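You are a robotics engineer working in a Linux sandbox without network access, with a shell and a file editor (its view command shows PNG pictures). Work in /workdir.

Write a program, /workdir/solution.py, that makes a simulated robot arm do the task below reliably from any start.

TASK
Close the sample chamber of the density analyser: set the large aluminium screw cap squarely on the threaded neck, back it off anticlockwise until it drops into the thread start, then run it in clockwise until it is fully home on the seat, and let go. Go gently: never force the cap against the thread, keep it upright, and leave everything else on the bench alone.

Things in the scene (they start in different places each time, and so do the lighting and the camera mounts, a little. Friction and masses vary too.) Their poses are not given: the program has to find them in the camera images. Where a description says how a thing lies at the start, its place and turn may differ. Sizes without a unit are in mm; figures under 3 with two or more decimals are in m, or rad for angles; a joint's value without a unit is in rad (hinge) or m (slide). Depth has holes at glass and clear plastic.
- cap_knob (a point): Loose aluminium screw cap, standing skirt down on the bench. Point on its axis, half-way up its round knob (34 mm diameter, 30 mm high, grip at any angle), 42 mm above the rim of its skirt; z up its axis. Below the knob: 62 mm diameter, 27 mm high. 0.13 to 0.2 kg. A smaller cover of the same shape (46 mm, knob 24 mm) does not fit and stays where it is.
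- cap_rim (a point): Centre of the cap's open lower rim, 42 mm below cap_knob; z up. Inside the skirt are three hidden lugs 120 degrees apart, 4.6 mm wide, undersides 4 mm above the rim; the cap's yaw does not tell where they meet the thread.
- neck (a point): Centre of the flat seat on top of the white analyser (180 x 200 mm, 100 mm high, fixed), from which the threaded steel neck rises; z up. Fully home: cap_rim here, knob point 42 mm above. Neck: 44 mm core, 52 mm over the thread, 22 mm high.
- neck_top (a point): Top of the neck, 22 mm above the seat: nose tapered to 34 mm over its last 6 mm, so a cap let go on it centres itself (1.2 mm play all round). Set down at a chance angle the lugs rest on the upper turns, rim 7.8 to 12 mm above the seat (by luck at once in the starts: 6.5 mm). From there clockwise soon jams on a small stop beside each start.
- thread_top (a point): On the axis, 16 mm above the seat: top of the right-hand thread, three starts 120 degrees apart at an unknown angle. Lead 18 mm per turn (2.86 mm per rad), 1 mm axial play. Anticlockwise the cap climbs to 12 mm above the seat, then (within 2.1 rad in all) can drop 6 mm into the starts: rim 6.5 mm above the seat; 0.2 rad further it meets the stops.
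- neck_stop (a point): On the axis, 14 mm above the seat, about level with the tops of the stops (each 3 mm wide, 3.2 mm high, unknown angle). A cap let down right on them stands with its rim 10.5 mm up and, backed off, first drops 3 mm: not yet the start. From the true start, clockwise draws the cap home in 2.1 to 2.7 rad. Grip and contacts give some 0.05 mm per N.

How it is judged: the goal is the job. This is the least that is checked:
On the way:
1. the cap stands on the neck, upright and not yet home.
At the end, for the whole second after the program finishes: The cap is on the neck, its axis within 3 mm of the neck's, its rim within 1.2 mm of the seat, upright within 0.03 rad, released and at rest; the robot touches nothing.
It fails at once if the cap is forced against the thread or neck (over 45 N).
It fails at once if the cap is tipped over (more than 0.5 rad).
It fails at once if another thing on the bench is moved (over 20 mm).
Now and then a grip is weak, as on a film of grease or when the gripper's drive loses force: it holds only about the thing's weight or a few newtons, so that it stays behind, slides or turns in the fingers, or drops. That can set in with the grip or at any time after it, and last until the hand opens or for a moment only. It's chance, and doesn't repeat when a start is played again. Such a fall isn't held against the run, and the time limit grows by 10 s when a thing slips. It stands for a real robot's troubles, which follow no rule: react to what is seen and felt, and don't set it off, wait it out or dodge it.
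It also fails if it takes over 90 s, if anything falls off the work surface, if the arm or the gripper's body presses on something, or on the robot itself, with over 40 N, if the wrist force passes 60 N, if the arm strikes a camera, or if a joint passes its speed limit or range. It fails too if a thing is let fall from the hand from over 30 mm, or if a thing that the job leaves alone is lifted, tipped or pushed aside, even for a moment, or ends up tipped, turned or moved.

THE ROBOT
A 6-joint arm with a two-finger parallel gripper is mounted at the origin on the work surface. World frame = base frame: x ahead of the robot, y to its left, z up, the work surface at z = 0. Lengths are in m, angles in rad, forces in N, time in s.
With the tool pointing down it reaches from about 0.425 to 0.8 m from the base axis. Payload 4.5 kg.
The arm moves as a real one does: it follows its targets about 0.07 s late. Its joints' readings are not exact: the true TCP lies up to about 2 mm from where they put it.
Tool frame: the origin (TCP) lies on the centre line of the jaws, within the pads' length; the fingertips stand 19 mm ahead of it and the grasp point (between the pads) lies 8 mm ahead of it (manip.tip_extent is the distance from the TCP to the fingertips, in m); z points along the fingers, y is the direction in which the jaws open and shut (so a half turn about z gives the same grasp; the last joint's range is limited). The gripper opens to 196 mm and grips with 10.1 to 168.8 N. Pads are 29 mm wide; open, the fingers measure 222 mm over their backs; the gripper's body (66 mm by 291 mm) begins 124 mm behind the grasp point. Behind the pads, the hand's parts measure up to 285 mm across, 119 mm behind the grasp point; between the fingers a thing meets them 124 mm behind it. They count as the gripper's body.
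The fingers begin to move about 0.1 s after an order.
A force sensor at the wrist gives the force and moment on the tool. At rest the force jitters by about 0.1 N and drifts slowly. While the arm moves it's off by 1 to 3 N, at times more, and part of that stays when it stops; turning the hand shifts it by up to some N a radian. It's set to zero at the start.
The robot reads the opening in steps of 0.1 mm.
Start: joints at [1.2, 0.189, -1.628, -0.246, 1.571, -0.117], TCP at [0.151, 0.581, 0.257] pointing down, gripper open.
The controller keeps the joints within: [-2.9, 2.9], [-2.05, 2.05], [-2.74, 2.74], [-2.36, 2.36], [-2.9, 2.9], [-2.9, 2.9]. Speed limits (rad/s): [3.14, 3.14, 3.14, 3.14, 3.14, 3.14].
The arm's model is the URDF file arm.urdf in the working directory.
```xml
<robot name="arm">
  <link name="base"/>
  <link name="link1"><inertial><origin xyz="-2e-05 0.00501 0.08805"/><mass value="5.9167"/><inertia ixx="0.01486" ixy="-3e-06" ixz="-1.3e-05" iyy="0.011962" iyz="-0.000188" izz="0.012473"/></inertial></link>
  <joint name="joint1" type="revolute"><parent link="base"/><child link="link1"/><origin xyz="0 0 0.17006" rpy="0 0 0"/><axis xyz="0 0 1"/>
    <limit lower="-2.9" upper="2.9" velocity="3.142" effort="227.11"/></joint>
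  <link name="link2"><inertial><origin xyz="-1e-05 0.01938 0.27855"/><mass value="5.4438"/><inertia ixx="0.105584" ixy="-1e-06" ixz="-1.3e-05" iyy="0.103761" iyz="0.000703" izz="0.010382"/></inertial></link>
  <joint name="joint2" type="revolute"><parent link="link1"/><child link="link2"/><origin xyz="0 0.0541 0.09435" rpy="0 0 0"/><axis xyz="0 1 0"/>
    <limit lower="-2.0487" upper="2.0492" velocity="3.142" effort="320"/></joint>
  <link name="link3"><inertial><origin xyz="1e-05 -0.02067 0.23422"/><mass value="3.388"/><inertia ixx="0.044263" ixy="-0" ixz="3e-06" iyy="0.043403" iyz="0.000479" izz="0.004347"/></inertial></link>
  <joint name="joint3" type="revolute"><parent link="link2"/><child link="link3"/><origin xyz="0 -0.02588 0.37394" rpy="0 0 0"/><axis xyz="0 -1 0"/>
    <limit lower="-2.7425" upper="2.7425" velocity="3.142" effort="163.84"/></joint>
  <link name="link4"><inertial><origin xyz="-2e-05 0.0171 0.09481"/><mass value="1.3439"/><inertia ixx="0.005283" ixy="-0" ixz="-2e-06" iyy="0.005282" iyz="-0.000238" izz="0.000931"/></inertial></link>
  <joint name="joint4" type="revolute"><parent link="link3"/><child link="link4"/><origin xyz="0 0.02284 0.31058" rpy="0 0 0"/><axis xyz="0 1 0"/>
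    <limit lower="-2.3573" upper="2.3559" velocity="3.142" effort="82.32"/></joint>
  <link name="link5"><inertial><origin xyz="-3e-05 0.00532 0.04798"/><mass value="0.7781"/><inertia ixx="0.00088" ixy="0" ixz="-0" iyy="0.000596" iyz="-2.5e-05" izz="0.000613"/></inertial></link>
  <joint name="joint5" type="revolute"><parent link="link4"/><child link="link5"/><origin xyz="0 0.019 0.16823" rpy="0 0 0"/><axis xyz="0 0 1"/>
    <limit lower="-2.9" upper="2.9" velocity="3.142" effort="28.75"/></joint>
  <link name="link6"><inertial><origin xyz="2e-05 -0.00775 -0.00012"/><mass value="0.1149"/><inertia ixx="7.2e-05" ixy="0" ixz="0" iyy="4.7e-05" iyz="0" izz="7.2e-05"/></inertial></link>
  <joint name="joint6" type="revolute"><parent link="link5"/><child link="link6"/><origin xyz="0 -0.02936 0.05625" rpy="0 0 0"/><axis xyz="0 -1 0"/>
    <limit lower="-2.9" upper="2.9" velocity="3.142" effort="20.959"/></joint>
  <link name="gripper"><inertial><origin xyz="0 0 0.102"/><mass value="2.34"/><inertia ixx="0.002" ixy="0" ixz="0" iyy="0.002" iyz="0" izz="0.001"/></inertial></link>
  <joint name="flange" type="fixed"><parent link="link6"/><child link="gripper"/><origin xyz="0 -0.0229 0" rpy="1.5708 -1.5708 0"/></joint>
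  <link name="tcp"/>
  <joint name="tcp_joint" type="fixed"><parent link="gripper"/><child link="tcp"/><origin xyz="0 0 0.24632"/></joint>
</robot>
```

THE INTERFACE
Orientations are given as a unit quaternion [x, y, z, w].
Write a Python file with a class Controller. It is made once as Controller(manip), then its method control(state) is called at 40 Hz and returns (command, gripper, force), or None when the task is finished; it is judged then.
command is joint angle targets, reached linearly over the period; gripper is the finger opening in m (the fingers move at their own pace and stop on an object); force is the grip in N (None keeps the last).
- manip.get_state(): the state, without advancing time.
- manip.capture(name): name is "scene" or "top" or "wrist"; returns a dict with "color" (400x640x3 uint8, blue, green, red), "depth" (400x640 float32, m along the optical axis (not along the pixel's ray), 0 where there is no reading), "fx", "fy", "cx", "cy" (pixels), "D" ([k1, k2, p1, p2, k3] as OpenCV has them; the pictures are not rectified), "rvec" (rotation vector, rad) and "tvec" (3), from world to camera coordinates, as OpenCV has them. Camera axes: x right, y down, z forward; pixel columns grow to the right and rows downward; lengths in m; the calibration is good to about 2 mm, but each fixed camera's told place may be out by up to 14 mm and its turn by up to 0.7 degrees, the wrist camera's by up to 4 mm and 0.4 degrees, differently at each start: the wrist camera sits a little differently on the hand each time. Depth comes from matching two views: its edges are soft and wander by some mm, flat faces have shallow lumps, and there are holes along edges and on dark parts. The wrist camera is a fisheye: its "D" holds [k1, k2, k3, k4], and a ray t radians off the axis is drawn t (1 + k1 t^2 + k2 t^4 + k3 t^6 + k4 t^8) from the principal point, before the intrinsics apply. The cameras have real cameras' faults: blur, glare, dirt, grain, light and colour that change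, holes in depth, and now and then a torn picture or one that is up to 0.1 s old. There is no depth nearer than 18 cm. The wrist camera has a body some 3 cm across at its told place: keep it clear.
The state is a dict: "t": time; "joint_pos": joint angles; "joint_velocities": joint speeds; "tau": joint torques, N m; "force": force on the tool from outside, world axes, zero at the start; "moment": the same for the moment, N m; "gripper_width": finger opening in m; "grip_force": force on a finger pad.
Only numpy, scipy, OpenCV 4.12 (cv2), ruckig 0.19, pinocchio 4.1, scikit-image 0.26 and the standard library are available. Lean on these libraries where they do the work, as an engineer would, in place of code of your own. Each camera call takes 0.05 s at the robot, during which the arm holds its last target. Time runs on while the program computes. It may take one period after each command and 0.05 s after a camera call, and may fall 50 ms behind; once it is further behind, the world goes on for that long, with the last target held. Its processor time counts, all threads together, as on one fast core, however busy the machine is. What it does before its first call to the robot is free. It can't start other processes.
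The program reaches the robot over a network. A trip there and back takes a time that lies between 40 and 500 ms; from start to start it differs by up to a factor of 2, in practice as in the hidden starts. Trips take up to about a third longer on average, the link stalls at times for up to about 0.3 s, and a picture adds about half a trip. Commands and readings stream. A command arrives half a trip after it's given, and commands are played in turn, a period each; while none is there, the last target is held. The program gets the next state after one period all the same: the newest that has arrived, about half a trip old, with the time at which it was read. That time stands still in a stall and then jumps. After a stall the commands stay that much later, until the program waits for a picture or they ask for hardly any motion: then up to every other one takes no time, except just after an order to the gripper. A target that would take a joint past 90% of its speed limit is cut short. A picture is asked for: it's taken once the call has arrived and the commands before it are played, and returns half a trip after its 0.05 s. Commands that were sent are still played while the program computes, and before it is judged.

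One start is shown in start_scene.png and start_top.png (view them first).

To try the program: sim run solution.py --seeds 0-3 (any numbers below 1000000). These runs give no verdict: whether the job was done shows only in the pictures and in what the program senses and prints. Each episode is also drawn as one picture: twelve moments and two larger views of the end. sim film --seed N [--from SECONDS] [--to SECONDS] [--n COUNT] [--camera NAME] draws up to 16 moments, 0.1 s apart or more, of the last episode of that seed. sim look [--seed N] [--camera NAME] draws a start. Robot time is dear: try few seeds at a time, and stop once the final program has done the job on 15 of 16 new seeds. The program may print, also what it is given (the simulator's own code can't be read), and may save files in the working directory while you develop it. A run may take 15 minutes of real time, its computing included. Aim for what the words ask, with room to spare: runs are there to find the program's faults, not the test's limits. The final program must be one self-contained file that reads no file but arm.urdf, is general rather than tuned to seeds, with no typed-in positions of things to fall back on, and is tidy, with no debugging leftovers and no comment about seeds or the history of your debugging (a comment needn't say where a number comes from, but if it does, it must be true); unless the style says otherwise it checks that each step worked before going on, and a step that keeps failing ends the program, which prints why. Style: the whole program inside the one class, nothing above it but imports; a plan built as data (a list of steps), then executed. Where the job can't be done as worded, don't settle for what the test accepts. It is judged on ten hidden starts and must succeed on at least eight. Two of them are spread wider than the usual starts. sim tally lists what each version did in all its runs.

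View /workdir/start_scene.png

View /workdir/start_top.png

```bash
cd /workdir; ls -la; cat arm.urdf | head -50; sim --help; nproc; python3 -V
```

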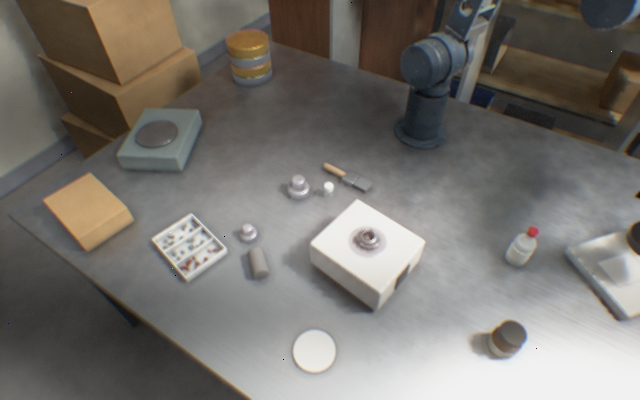

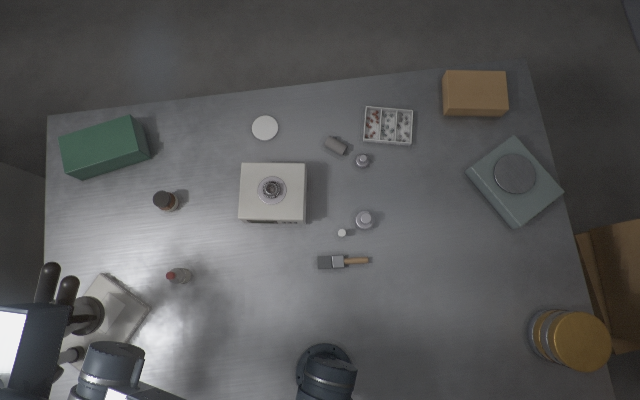

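```text
total 620
drwxr-xr-x  3 agent agent   4096 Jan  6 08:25 .
drwxr-xr-x 23 root  root    4096 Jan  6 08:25 ..
-rw-r--r--  1 agent agent   3059 Jan  1  1970 arm.urdf
drwxr-xr-x  2 agent agent   4096 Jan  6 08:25 pics
-rw-r--r--  1 agent agent 307911 Jan  1  1970 start_scene.png
-rw-r--r--  1 agent agent 305845 Jan  1  1970 start_top.png
<robot name="arm">
  <link name="base"/>
  <link name="link1"><inertial><origin xyz="-2e-05 0.00501 0.08805"/><mass value="5.9167"/><inertia ixx="0.01486" ixy="-3e-06" ixz="-1.3e-05" iyy="0.011962" iyz="-0.000188" izz="0.012473"/></inertial></link>
  <joint name="joint1" type="revolute"><parent link="base"/><child link="link1"/><origin xyz="0 0 0.17006" rpy="0 0 0"/><axis xyz="0 0 1"/>
    <limit lower="-2.9" upper="2.9" velocity="3.142" effort="227.11"/></joint>
  <link name="link2"><inertial><origin xyz="-1e-05 0.01938 0.27855"/><mass value="5.4438"/><inertia ixx="0.105584" ixy="-1e-06" ixz="-1.3e-05" iyy="0.103761" iyz="0.000703" izz="0.010382"/></inertial></link>
  <joint name="joint2" type="revolute"><parent link="link1"/><child link="link2"/><origin xyz="0 0.0541 0.09435" rpy="0 0 0"/><axis xyz="0 1 0"/>
    <limit lower="-2.0487" upper="2.0492" velocity="3.142" effort="320"/></joint>
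  <link name="link3"><inertial><origin xyz="1e-05 -0.02067 0.23422"/><mass value="3.388"/><inertia ixx="0.044263" ixy="-0" ixz="3e-06" iyy="0.043403" iyz="0.000479" izz="0.004347"/></inertial></link>
  <joint name="joint3" type="revolute"><parent link="link2"/><child link="link3"/><origin xyz="0 -0.02588 0.37394" rpy="0 0 0"/><axis xyz="0 -1 0"/>
    <limit lower="-2.7425" upper="2.7425" velocity="3.142" effort="163.84"/></joint>
  <link name="link4"><inertial><origin xyz="-2e-05 0.0171 0.09481"/><mass value="1.3439"/><inertia ixx="0.005283" ixy="-0" ixz="-2e-06" iyy="0.005282" iyz="-0.000238" izz="0.000931"/></inertial></link>
  <joint name="joint4" type="revolute"><parent link="link3"/><child link="link4"/><origin xyz="0 0.02284 0.31058" rpy="0 0 0"/><axis xyz="0 1 0"/>
    <limit lower="-2.3573" upper="2.3559" velocity="3.142" effort="82.32"/></joint>
  <link name="link5"><inertial><origin xyz="-3e-05 0.00532 0.04798"/><mass value="0.7781"/><inertia ixx="0.00088" ixy="0" ixz="-0" iyy="0.000596" iyz="-2.5e-05" izz="0.000613"/></inertial></link>
  <joint name="joint5" type="revolute"><parent link="link4"/><child link="link5"/><origin xyz="0 0.019 0.16823" rpy="0 0 0"/><axis xyz="0 0 1"/>
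    <limit lower="-2.9" upper="2.9" velocity="3.142" effort="28.75"/></joint>
  <link name="link6"><inertial><origin xyz="2e-05 -0.00775 -0.00012"/><mass value="0.1149"/><inertia ixx="7.2e-05" ixy="0" ixz="0" iyy="4.7e-05" iyz="0" izz="7.2e-05"/></inertial></link>
  <joint name="joint6" type="revolute"><parent link="link5"/><child link="link6"/><origin xyz="0 -0.02936 0.05625" rpy="0 0 0"/><axis xyz="0 -1 0"/>
    <limit lower="-2.9" upper="2.9" velocity="3.142" effort="20.959"/></joint>
  <link name="gripper"><inertial><origin xyz="0 0 0.102"/><mass value="2.34"/><inertia ixx="0.002" ixy="0" ixz="0" iyy="0.002" iyz="0" izz="0.001"/></inertial></link>
  <joint name="flange" type="fixed"><parent link="link6"/><child link="gripper"/><origin xyz="0 -0.0229 0" rpy="1.5708 -1.5708 0"/></joint>
  <link name="tcp"/>
  <joint name="tcp_joint" type="fixed"><parent link="gripper"/><child link="tcp"/><origin xyz="0 0 0.24632"/></joint>
</robot>usage: sim [-h] {run,look,film,tally} ...

positional arguments:
  {run,look,film,tally}

options:
  -h, --help            show this help message and exit
4
Python 3.13.15
```

```bash
cd /workdir; for c in run look film tally; do sim $c --help; done; ls pics; for s in 1 2 3; do sim look --seed $s --camera top; done; sim look --seed 1 --camera wrist
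```

```text
usage: sim run [-h] [--seeds SEEDS] [--film] program

positional arguments:
  program

options:
  -h, --help     show this help message and exit
  --seeds SEEDS
  --film
usage: sim look [-h] [--seed SEED] [--camera CAMERA]

options:
  -h, --help       show this help message and exit
  --seed SEED
  --camera CAMERA
usage: sim film [-h] [--seed SEED] [--from START] [--to STOP] [--n N]
                [--camera CAMERA]

options:
  -h, --help       show this help message and exit
  --seed SEED
  --from START
  --to STOP
  --n N
  --camera CAMERA
usage: sim tally [-h] [program]

positional arguments:
  program

options:
  -h, --help  show this help message and exit
picture: /workdir/pics/look_1.png
picture: /workdir/pics/look_2.png
picture: /workdir/pics/look_3.png
picture: /workdir/pics/look_4.png
```

View /workdir/pics/look_1.png

View /workdir/pics/look_2.png

View /workdir/pics/look_3.png

View /workdir/pics/look_4.png

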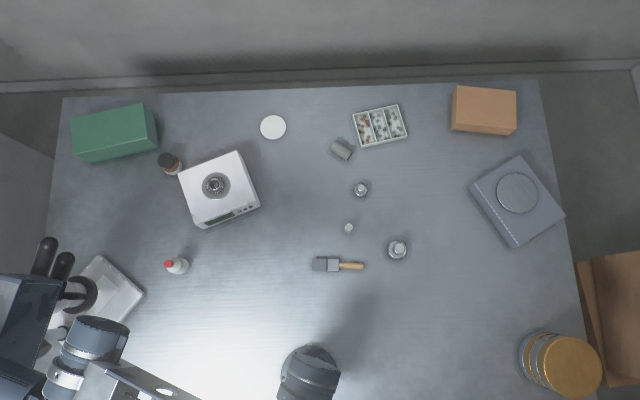

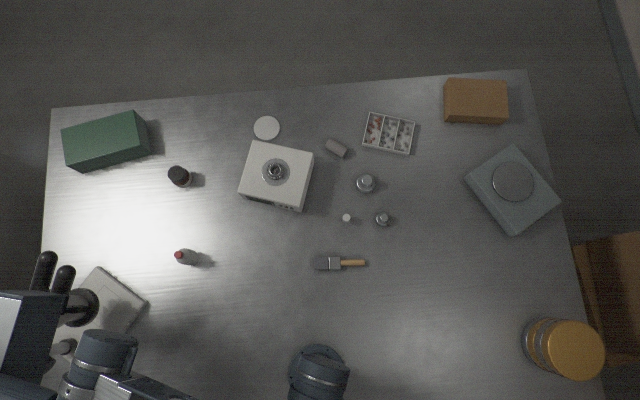

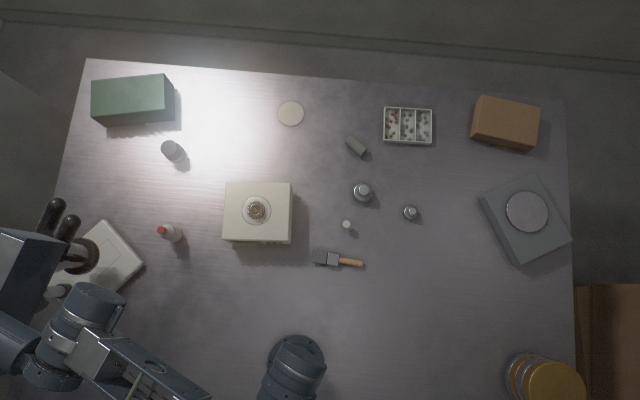

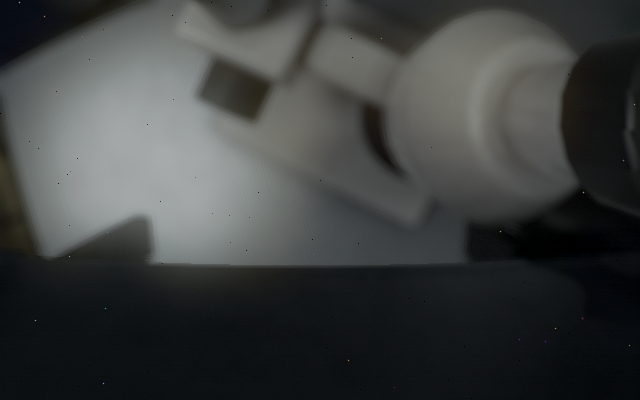

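```bash
cd /workdir; mkdir -p data; cat > probe0.py <<'E'
import numpy as np, pickle, time, glob
class Controller:
    def __init__(s, m):
        s.m=m; s.k=0
        print([a for a in dir(m) if not a.startswith('_')], m.tip_extent)
    def control(s, st):
        d={'st':st}
        for n in ['top','scene','wrist']:
            d[n]=[]
            for i in range(2 if n!='wrist' else 1):
                d[n].append(s.m.capture(n)); print(n, s.m.get_state()['t'])
        print(st)
        pickle.dump(d,open('data/s_%d.pkl'%time.time_ns(),'wb'))
        return None
E
sim run probe0.py --seeds 0-3; ls data
```

```text
seed 0: ran (2.06 s)
  peaks (forces smoothed over 0.04 s; joint_speed as a share of its limit): {'wrist_N': 0.04, 'joint_speed': 0.0}
  printed:
    ['PlanningError', 'capture', 'get_state', 'tip_extent'] 0.019
    top 0.1083
    top 0.2667
    scene 0.4417
    scene 0.5833
    wrist 0.7167
    {'t': 0.0, 'joint_pos': array([ 1.19999841,  0.18928282, -1.62802368, -0.24561738,  1.57080313,
           -0.11700446]), 'joint_velocities': array([ 0.00027109, -0.00024121, -0.00053813,  0.00024964, -0.00051983,
           -0.00038106]), 'tau': array([ 4.91476077e-03, -3.73692422e+01,  3.13774693e+01, -8.21158369e+00,
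           -2.32641093e-02,  2.96707906e-03]), 'force': array([0., 0., 0.]), 'moment': array([-4.26964389e-05, -6.00752536e-04,  3.63401457e-04]), 'grip_force': 0.0, 'gripper_width': 0.19653099999999998}
seed 1: ran (1.88 s)
  peaks (forces smoothed over 0.04 s; joint_speed as a share of its limit): {'wrist_N': 0.04, 'joint_speed': 0.0}
  printed:
    ['PlanningError', 'capture', 'get_state', 'tip_extent'] 0.019
    top 0.0917
    top 0.2
    scene 0.3333
    scene 0.45
    wrist 0.5583
    {'t': 0.0, 'joint_pos': array([ 1.20000048,  0.18928472, -1.62802657, -0.24561944,  1.57080371,
           -0.11699899]), 'joint_velocities': array([-0.00030435,  0.00016443, -0.0004154 ,  0.00056134,  0.00108144,
            0.00034501]), 'tau': array([ 6.51237441e-03, -3.73789030e+01,  3.13811156e+01, -8.21048960e+00,
           -1.51230257e-02,  6.88079556e-03]), 'force': array([0., 0., 0.]), 'moment': array([0.00696306, 0.00464177, 0.00262376]), 'grip_force': 0.0, 'gripper_width': 0.19653099999999998}
seed 2: ran (2.0 s)
  peaks (forces smoothed over 0.04 s; joint_speed as a share of its limit): {'wrist_N': 0.04, 'joint_speed': 0.0}
  printed:
    ['PlanningError', 'capture', 'get_state', 'tip_extent'] 0.019
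    top 0.2167
    top 0.3333
    scene 0.4417
    scene 0.5667
    wrist 0.6833
    {'t': 0.0, 'joint_pos': array([ 1.20000327,  0.18928479, -1.62802524, -0.24561757,  1.57080146,
           -0.11699733]), 'joint_velocities': array([-0.00040812, -0.00035511,  0.00082436,  0.00089621,  0.00067823,
           -0.00099293]), 'tau': array([ 4.94122690e-03, -3.73853971e+01,  3.13771814e+01, -8.21173056e+00,
           -2.25956171e-02, -5.28670014e-03]), 'force': array([0., 0., 0.]), 'moment': array([-0.00010689,  0.00101158,  0.00076283]), 'grip_force': 0.0, 'gripper_width': 0.19653099999999998}
seed 3: ran (1.92 s)
  peaks (forces smoothed over 0.04 s; joint_speed as a share of its limit): {'wrist_N': 0.04, 'joint_speed': 0.0}
  printed:
    ['PlanningError', 'capture', 'get_state', 'tip_extent'] 0.019
    top 0.1
    top 0.2167
    scene 0.3333
    scene 0.4667
    wrist 0.6083
    {'t': 0.0, 'joint_pos': array([ 1.20000126,  0.18928442, -1.6280273 , -0.24561781,  1.57080649,
           -0.11700008]), 'joint_velocities': array([-5.45158160e-04,  4.33509370e-04,  3.86258256e-04,  1.06185171e-03,
            9.62883857e-06, -7.97517390e-04]), 'tau': array([-1.22491166e-03, -3.73963078e+01,  3.13755217e+01, -8.20346523e+00,
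           -1.91190933e-02, -1.03632921e-03]), 'force': array([0., 0., 0.]), 'moment': array([-0.00548163,  0.00085857,  0.00417879]), 'grip_force': 0.0, 'gripper_width': 0.19653099999999998}
4 run
s_1799223972440417848.pkl
s_1799223972473745482.pkl
s_1799223972547104704.pkl
s_1799223973349892639.pkl
```

```bash
cd /workdir; cat > an.py <<'E'
import numpy as np, pickle, glob, cv2, pinocchio as pin
np.set_printoptions(precision=4,suppress=True,linewidth=160)
M=pin.buildModelFromUrdf('arm.urdf'); Dm=M.createData(); F=M.getFrameId('tcp')
def fk(q):
    pin.framesForwardKinematics(M,Dm,np.array(q)); return Dm.oMf[F].homogeneous.copy()
def cloud(c,fish=False):
    K=np.array([[c['fx'],0,c['cx']],[0,c['fy'],c['cy']],[0,0,1]])
    uv=np.stack(np.meshgrid(np.arange(640.),np.arange(400.)),-1).reshape(-1,1,2)
    D=np.array(c['D'],float)
    n=(cv2.fisheye.undistortPoints(uv,K,D[:4]) if fish else cv2.undistortPoints(uv,K,D)).reshape(400,640,2)
    P=np.dstack([n,np.ones((400,640))])*c['depth'][...,None]
    R=cv2.Rodrigues(np.array(c['rvec'],float))[0]
    W=(P-np.ravel(c['tvec']))@R
    W[c['depth']<=0]=np.nan
    return W
def pose(c):
    R=cv2.Rodrigues(np.array(c['rvec'],float))[0];T=np.eye(4);T[:3,:3]=R.T;T[:3,3]=-R.T@np.ravel(c['tvec']);return T
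def col(z,lo,hi):
    im=cv2.applyColorMap((np.clip((np.nan_to_num(z)-lo)/(hi-lo),0,1)*255).astype(np.uint8),cv2.COLORMAP_TURBO); im[np.isnan(z)]=0; return im
E
cat > a1.py <<'E'
from an import *
rows=[]
for f in sorted(glob.glob('data/s_*')):
    d=pickle.load(open(f,'rb'))
    for n in ['top','scene','wrist']:
        c=d[n][0]; print(n,{k:np.round(v,3) for k,v in c.items() if k in('fx','fy','cx','cy','D')},pose(c)[:3,3])
    print(np.linalg.inv(fk(d['st']['joint_pos']))@pose(d['wrist'][0]))
    rows.append(np.hstack([cv2.resize(col(cloud(d[n][0])[...,2],-.02,.14)[80:320,160:480],None,fx=2,fy=2,interpolation=0) for n in ['top','scene']]))
print(fk(d['st']['joint_pos']), c.keys())
cv2.imwrite('pics/a.png',np.vstack(rows[:3]))
E
python3 a1.py
```

View /workdir/pics/a.png

```text
top {'fx': np.float64(384.217), 'fy': np.float64(384.094), 'cx': np.float64(321.667), 'cy': np.float64(199.239), 'D': array([ 0.008, -0.05 , -0.   , -0.   ,  0.033])} [ 0.2614 -0.0502  1.2405]
scene {'fx': np.float64(385.928), 'fy': np.float64(385.761), 'cx': np.float64(319.672), 'cy': np.float64(204.133), 'D': array([-0.007, -0.053, -0.001,  0.   ,  0.036])} [1.026  0.2771 0.8327]
wrist {'fx': np.float64(419.3), 'fy': np.float64(419.0), 'cx': np.float64(319.5), 'cy': np.float64(199.5), 'D': array([-0.012,  0.   ,  0.   ,  0.   ])} [0.1735 0.6439 0.4844]
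[[-0.0005 -0.9824 -0.1869  0.0668]
 [ 1.     -0.0007  0.0009  0.0063]
 [-0.001  -0.1869  0.9824 -0.2273]
 [ 0.      0.      0.      1.    ]]
top {'fx': np.float64(384.217), 'fy': np.float64(384.094), 'cx': np.float64(321.667), 'cy': np.float64(199.239), 'D': array([ 0.008, -0.05 , -0.   , -0.   ,  0.033])} [ 0.2309 -0.047   1.2271]
scene {'fx': np.float64(385.928), 'fy': np.float64(385.761), 'cx': np.float64(319.672), 'cy': np.float64(204.133), 'D': array([-0.007, -0.053, -0.001,  0.   ,  0.036])} [1.0137 0.2591 0.807 ]
wrist {'fx': np.float64(419.3), 'fy': np.float64(419.0), 'cx': np.float64(319.5), 'cy': np.float64(199.5), 'D': array([-0.012,  0.   ,  0.   ,  0.   ])} [0.1735 0.6439 0.4844]
[[-0.0005 -0.9824 -0.1869  0.0668]
 [ 1.     -0.0007  0.0009  0.0063]
 [-0.001  -0.1869  0.9824 -0.2273]
 [ 0.      0.      0.      1.    ]]
top {'fx': np.float64(384.217), 'fy': np.float64(384.094), 'cx': np.float64(321.667), 'cy': np.float64(199.239), 'D': array([ 0.008, -0.05 , -0.   , -0.   ,  0.033])} [ 0.2493 -0.0339  1.2413]
scene {'fx': np.float64(385.928), 'fy': np.float64(385.761), 'cx': np.float64(319.672), 'cy': np.float64(204.133), 'D': array([-0.007, -0.053, -0.001,  0.   ,  0.036])} [1.0242 0.2907 0.8309]
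wrist {'fx': np.float64(419.3), 'fy': np.float64(419.0), 'cx': np.float64(319.5), 'cy': np.float64(199.5), 'D': array([-0.012,  0.   ,  0.   ,  0.   ])} [0.1735 0.6439 0.4844]
[[-0.0005 -0.9824 -0.1869  0.0668]
 [ 1.     -0.0007  0.0009  0.0063]
 [-0.001  -0.1869  0.9824 -0.2273]
 [ 0.      0.      0.      1.    ]]
top {'fx': np.float64(384.217), 'fy': np.float64(384.094), 'cx': np.float64(321.667), 'cy': np.float64(199.239), 'D': array([ 0.008, -0.05 , -0.   , -0.   ,  0.033])} [ 0.2583 -0.0606  1.2123]
scene {'fx': np.float64(385.928), 'fy': np.float64(385.761), 'cx': np.float64(319.672), 'cy': np.float64(204.133), 'D': array([-0.007, -0.053, -0.001,  0.   ,  0.036])} [1.0075 0.2781 0.853 ]
wrist {'fx': np.float64(419.3), 'fy': np.float64(419.0), 'cx': np.float64(319.5), 'cy': np.float64(199.5), 'D': array([-0.012,  0.   ,  0.   ,  0.   ])} [0.1735 0.6439 0.4844]
[[-0.0005 -0.9824 -0.1869  0.0668]
 [ 1.     -0.0007  0.0009  0.0063]
 [-0.001  -0.1869  0.9824 -0.2273]
 [ 0.      0.      0.      1.    ]]
[[ 0.2511  0.968  -0.0003  0.1506]
 [ 0.968  -0.2511 -0.0008  0.5807]
 [-0.0009 -0.0001 -1.      0.2571]
 [ 0.      0.      0.      1.    ]] dict_keys(['color', 'depth', 'fx', 'fy', 'cx', 'cy', 'D', 'rvec', 'tvec'])
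```

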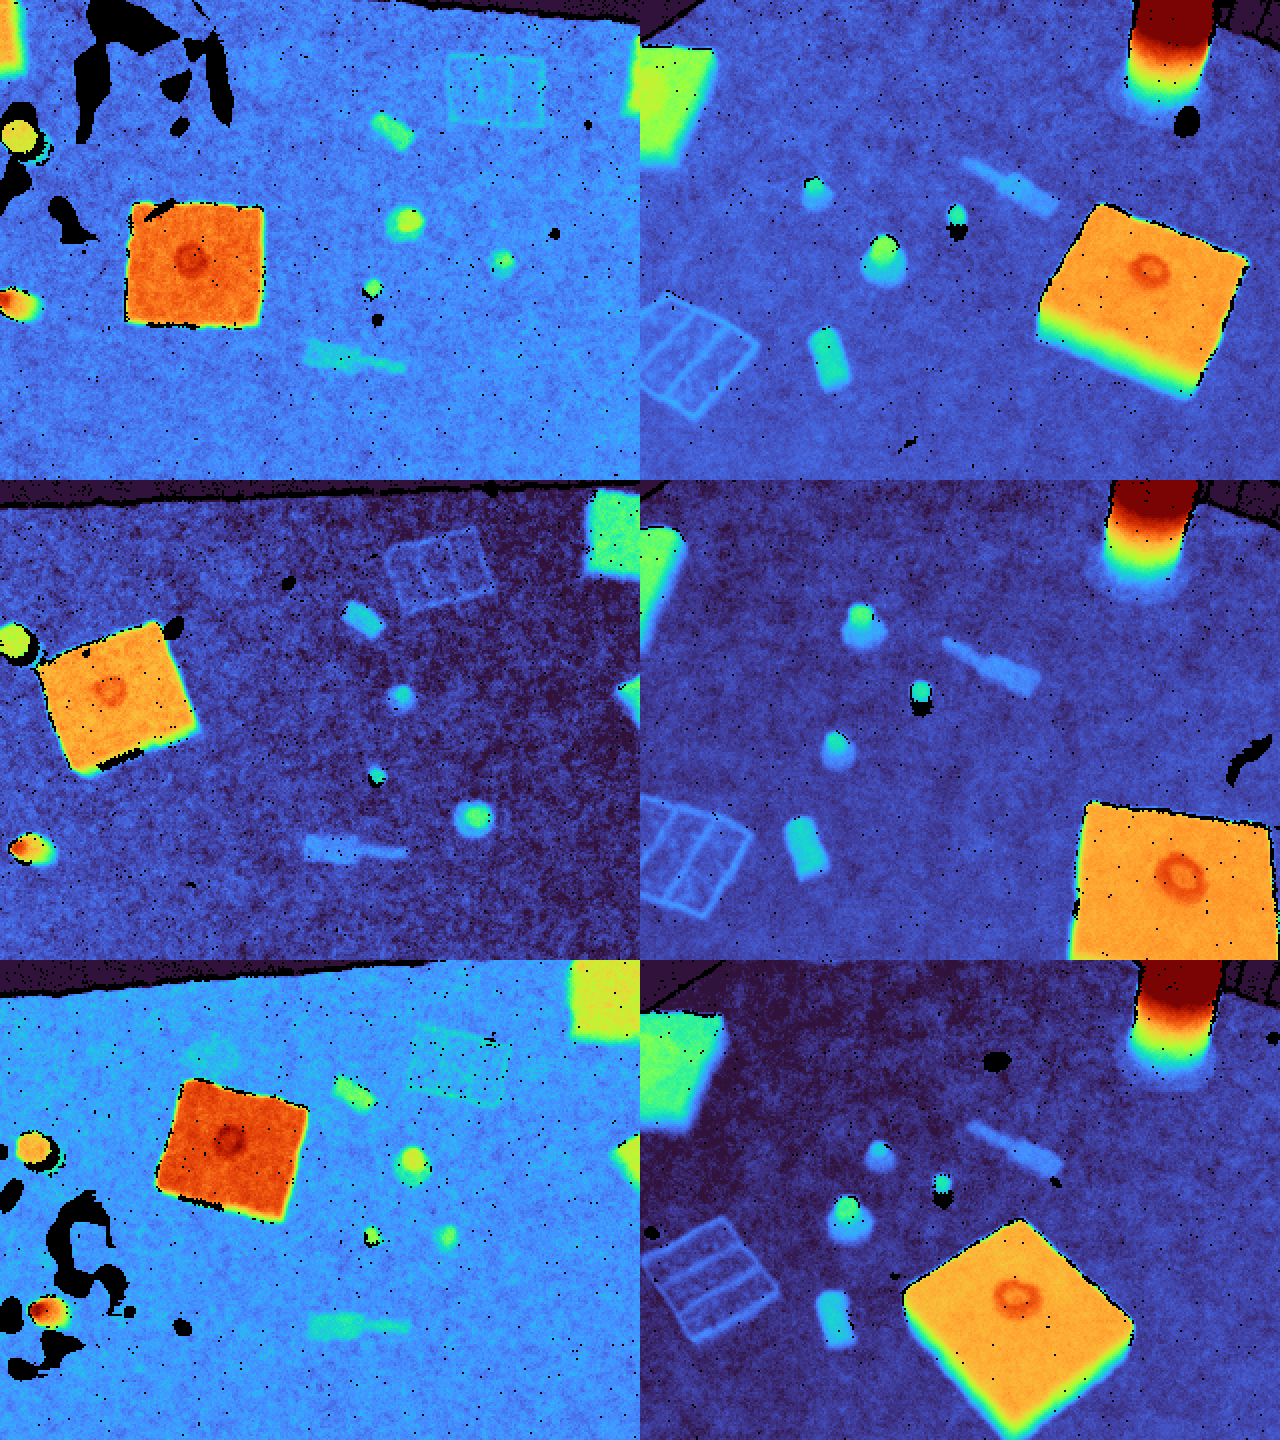

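```bash
cd /workdir; cat > a2.py <<'E'
from an import *
from scipy.spatial.transform import Rotation as Ro
from scipy import ndimage as ni
import matplotlib
E
python3 -c "import matplotlib" ; cat > a2.py <<'E'
from an import *
from scipy.spatial.transform import Rotation as Ro
from scipy import ndimage as ni
def level(c):
    P=cloud(c).reshape(-1,3);P=P[np.isfinite(P[:,0])]
    r=np.hypot(P[:,0],P[:,1]);P=P[(r>.25)&(r<.95)&(P[:,0]>0)]
    S=P[::7];co=np.zeros(3);A=np.c_[S[:,:2],np.ones(len(S))]
    for tol in(.04,.015,.008,.005,.005):
        k=abs(A@co-S[:,2])<tol;co=np.linalg.lstsq(A[k],S[k,2],rcond=None)[0]
    R=Ro.align_vectors([[0,0,1]],[[-co[0],-co[1],1]])[0];e=pose(c)[:3,3]
    P=R.apply(P-e)+e;P[:,2]-=np.median((R.apply(S[k]-e)+e)[:,2]);return P
rows=[]
for f in sorted(glob.glob('data/s_*')):
    d=pickle.load(open(f,'rb'));row=[]
    for n in['top','scene']:
        P=level(d[n][0]);H=np.full((300,400),np.nan)
        i=((P[:,0]-.25)/.002).astype(int);j=((P[:,1]+.4)/.002).astype(int);k=(i>=0)&(i<300)&(j>=0)&(j<400)
        np.fmax.at(H,(i[k],j[k]),P[k,2]);row.append(cv2.resize(col(H,-.01,.13),None,fx=1.5,fy=1.5,interpolation=0))
        k=abs(P[:,2]-.1)<.01;print(np.median(P[k,2]))
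    rows.append(np.hstack(row))
cv2.imwrite('pics/a.png',np.vstack(rows[:3]))
E
python3 a2.py
```

View /workdir/pics/a.png

```text
0.09973834447230545
0.09984866610103871
0.09934801607310129
0.10003343283098792
0.09918966494416304
0.10000179673395676
0.09909495905744281
0.09973516320402298
Traceback (most recent call last):
  File "<string>", line 1, in <module>
    import matplotlib
ModuleNotFoundError: No module named 'matplotlib'
```

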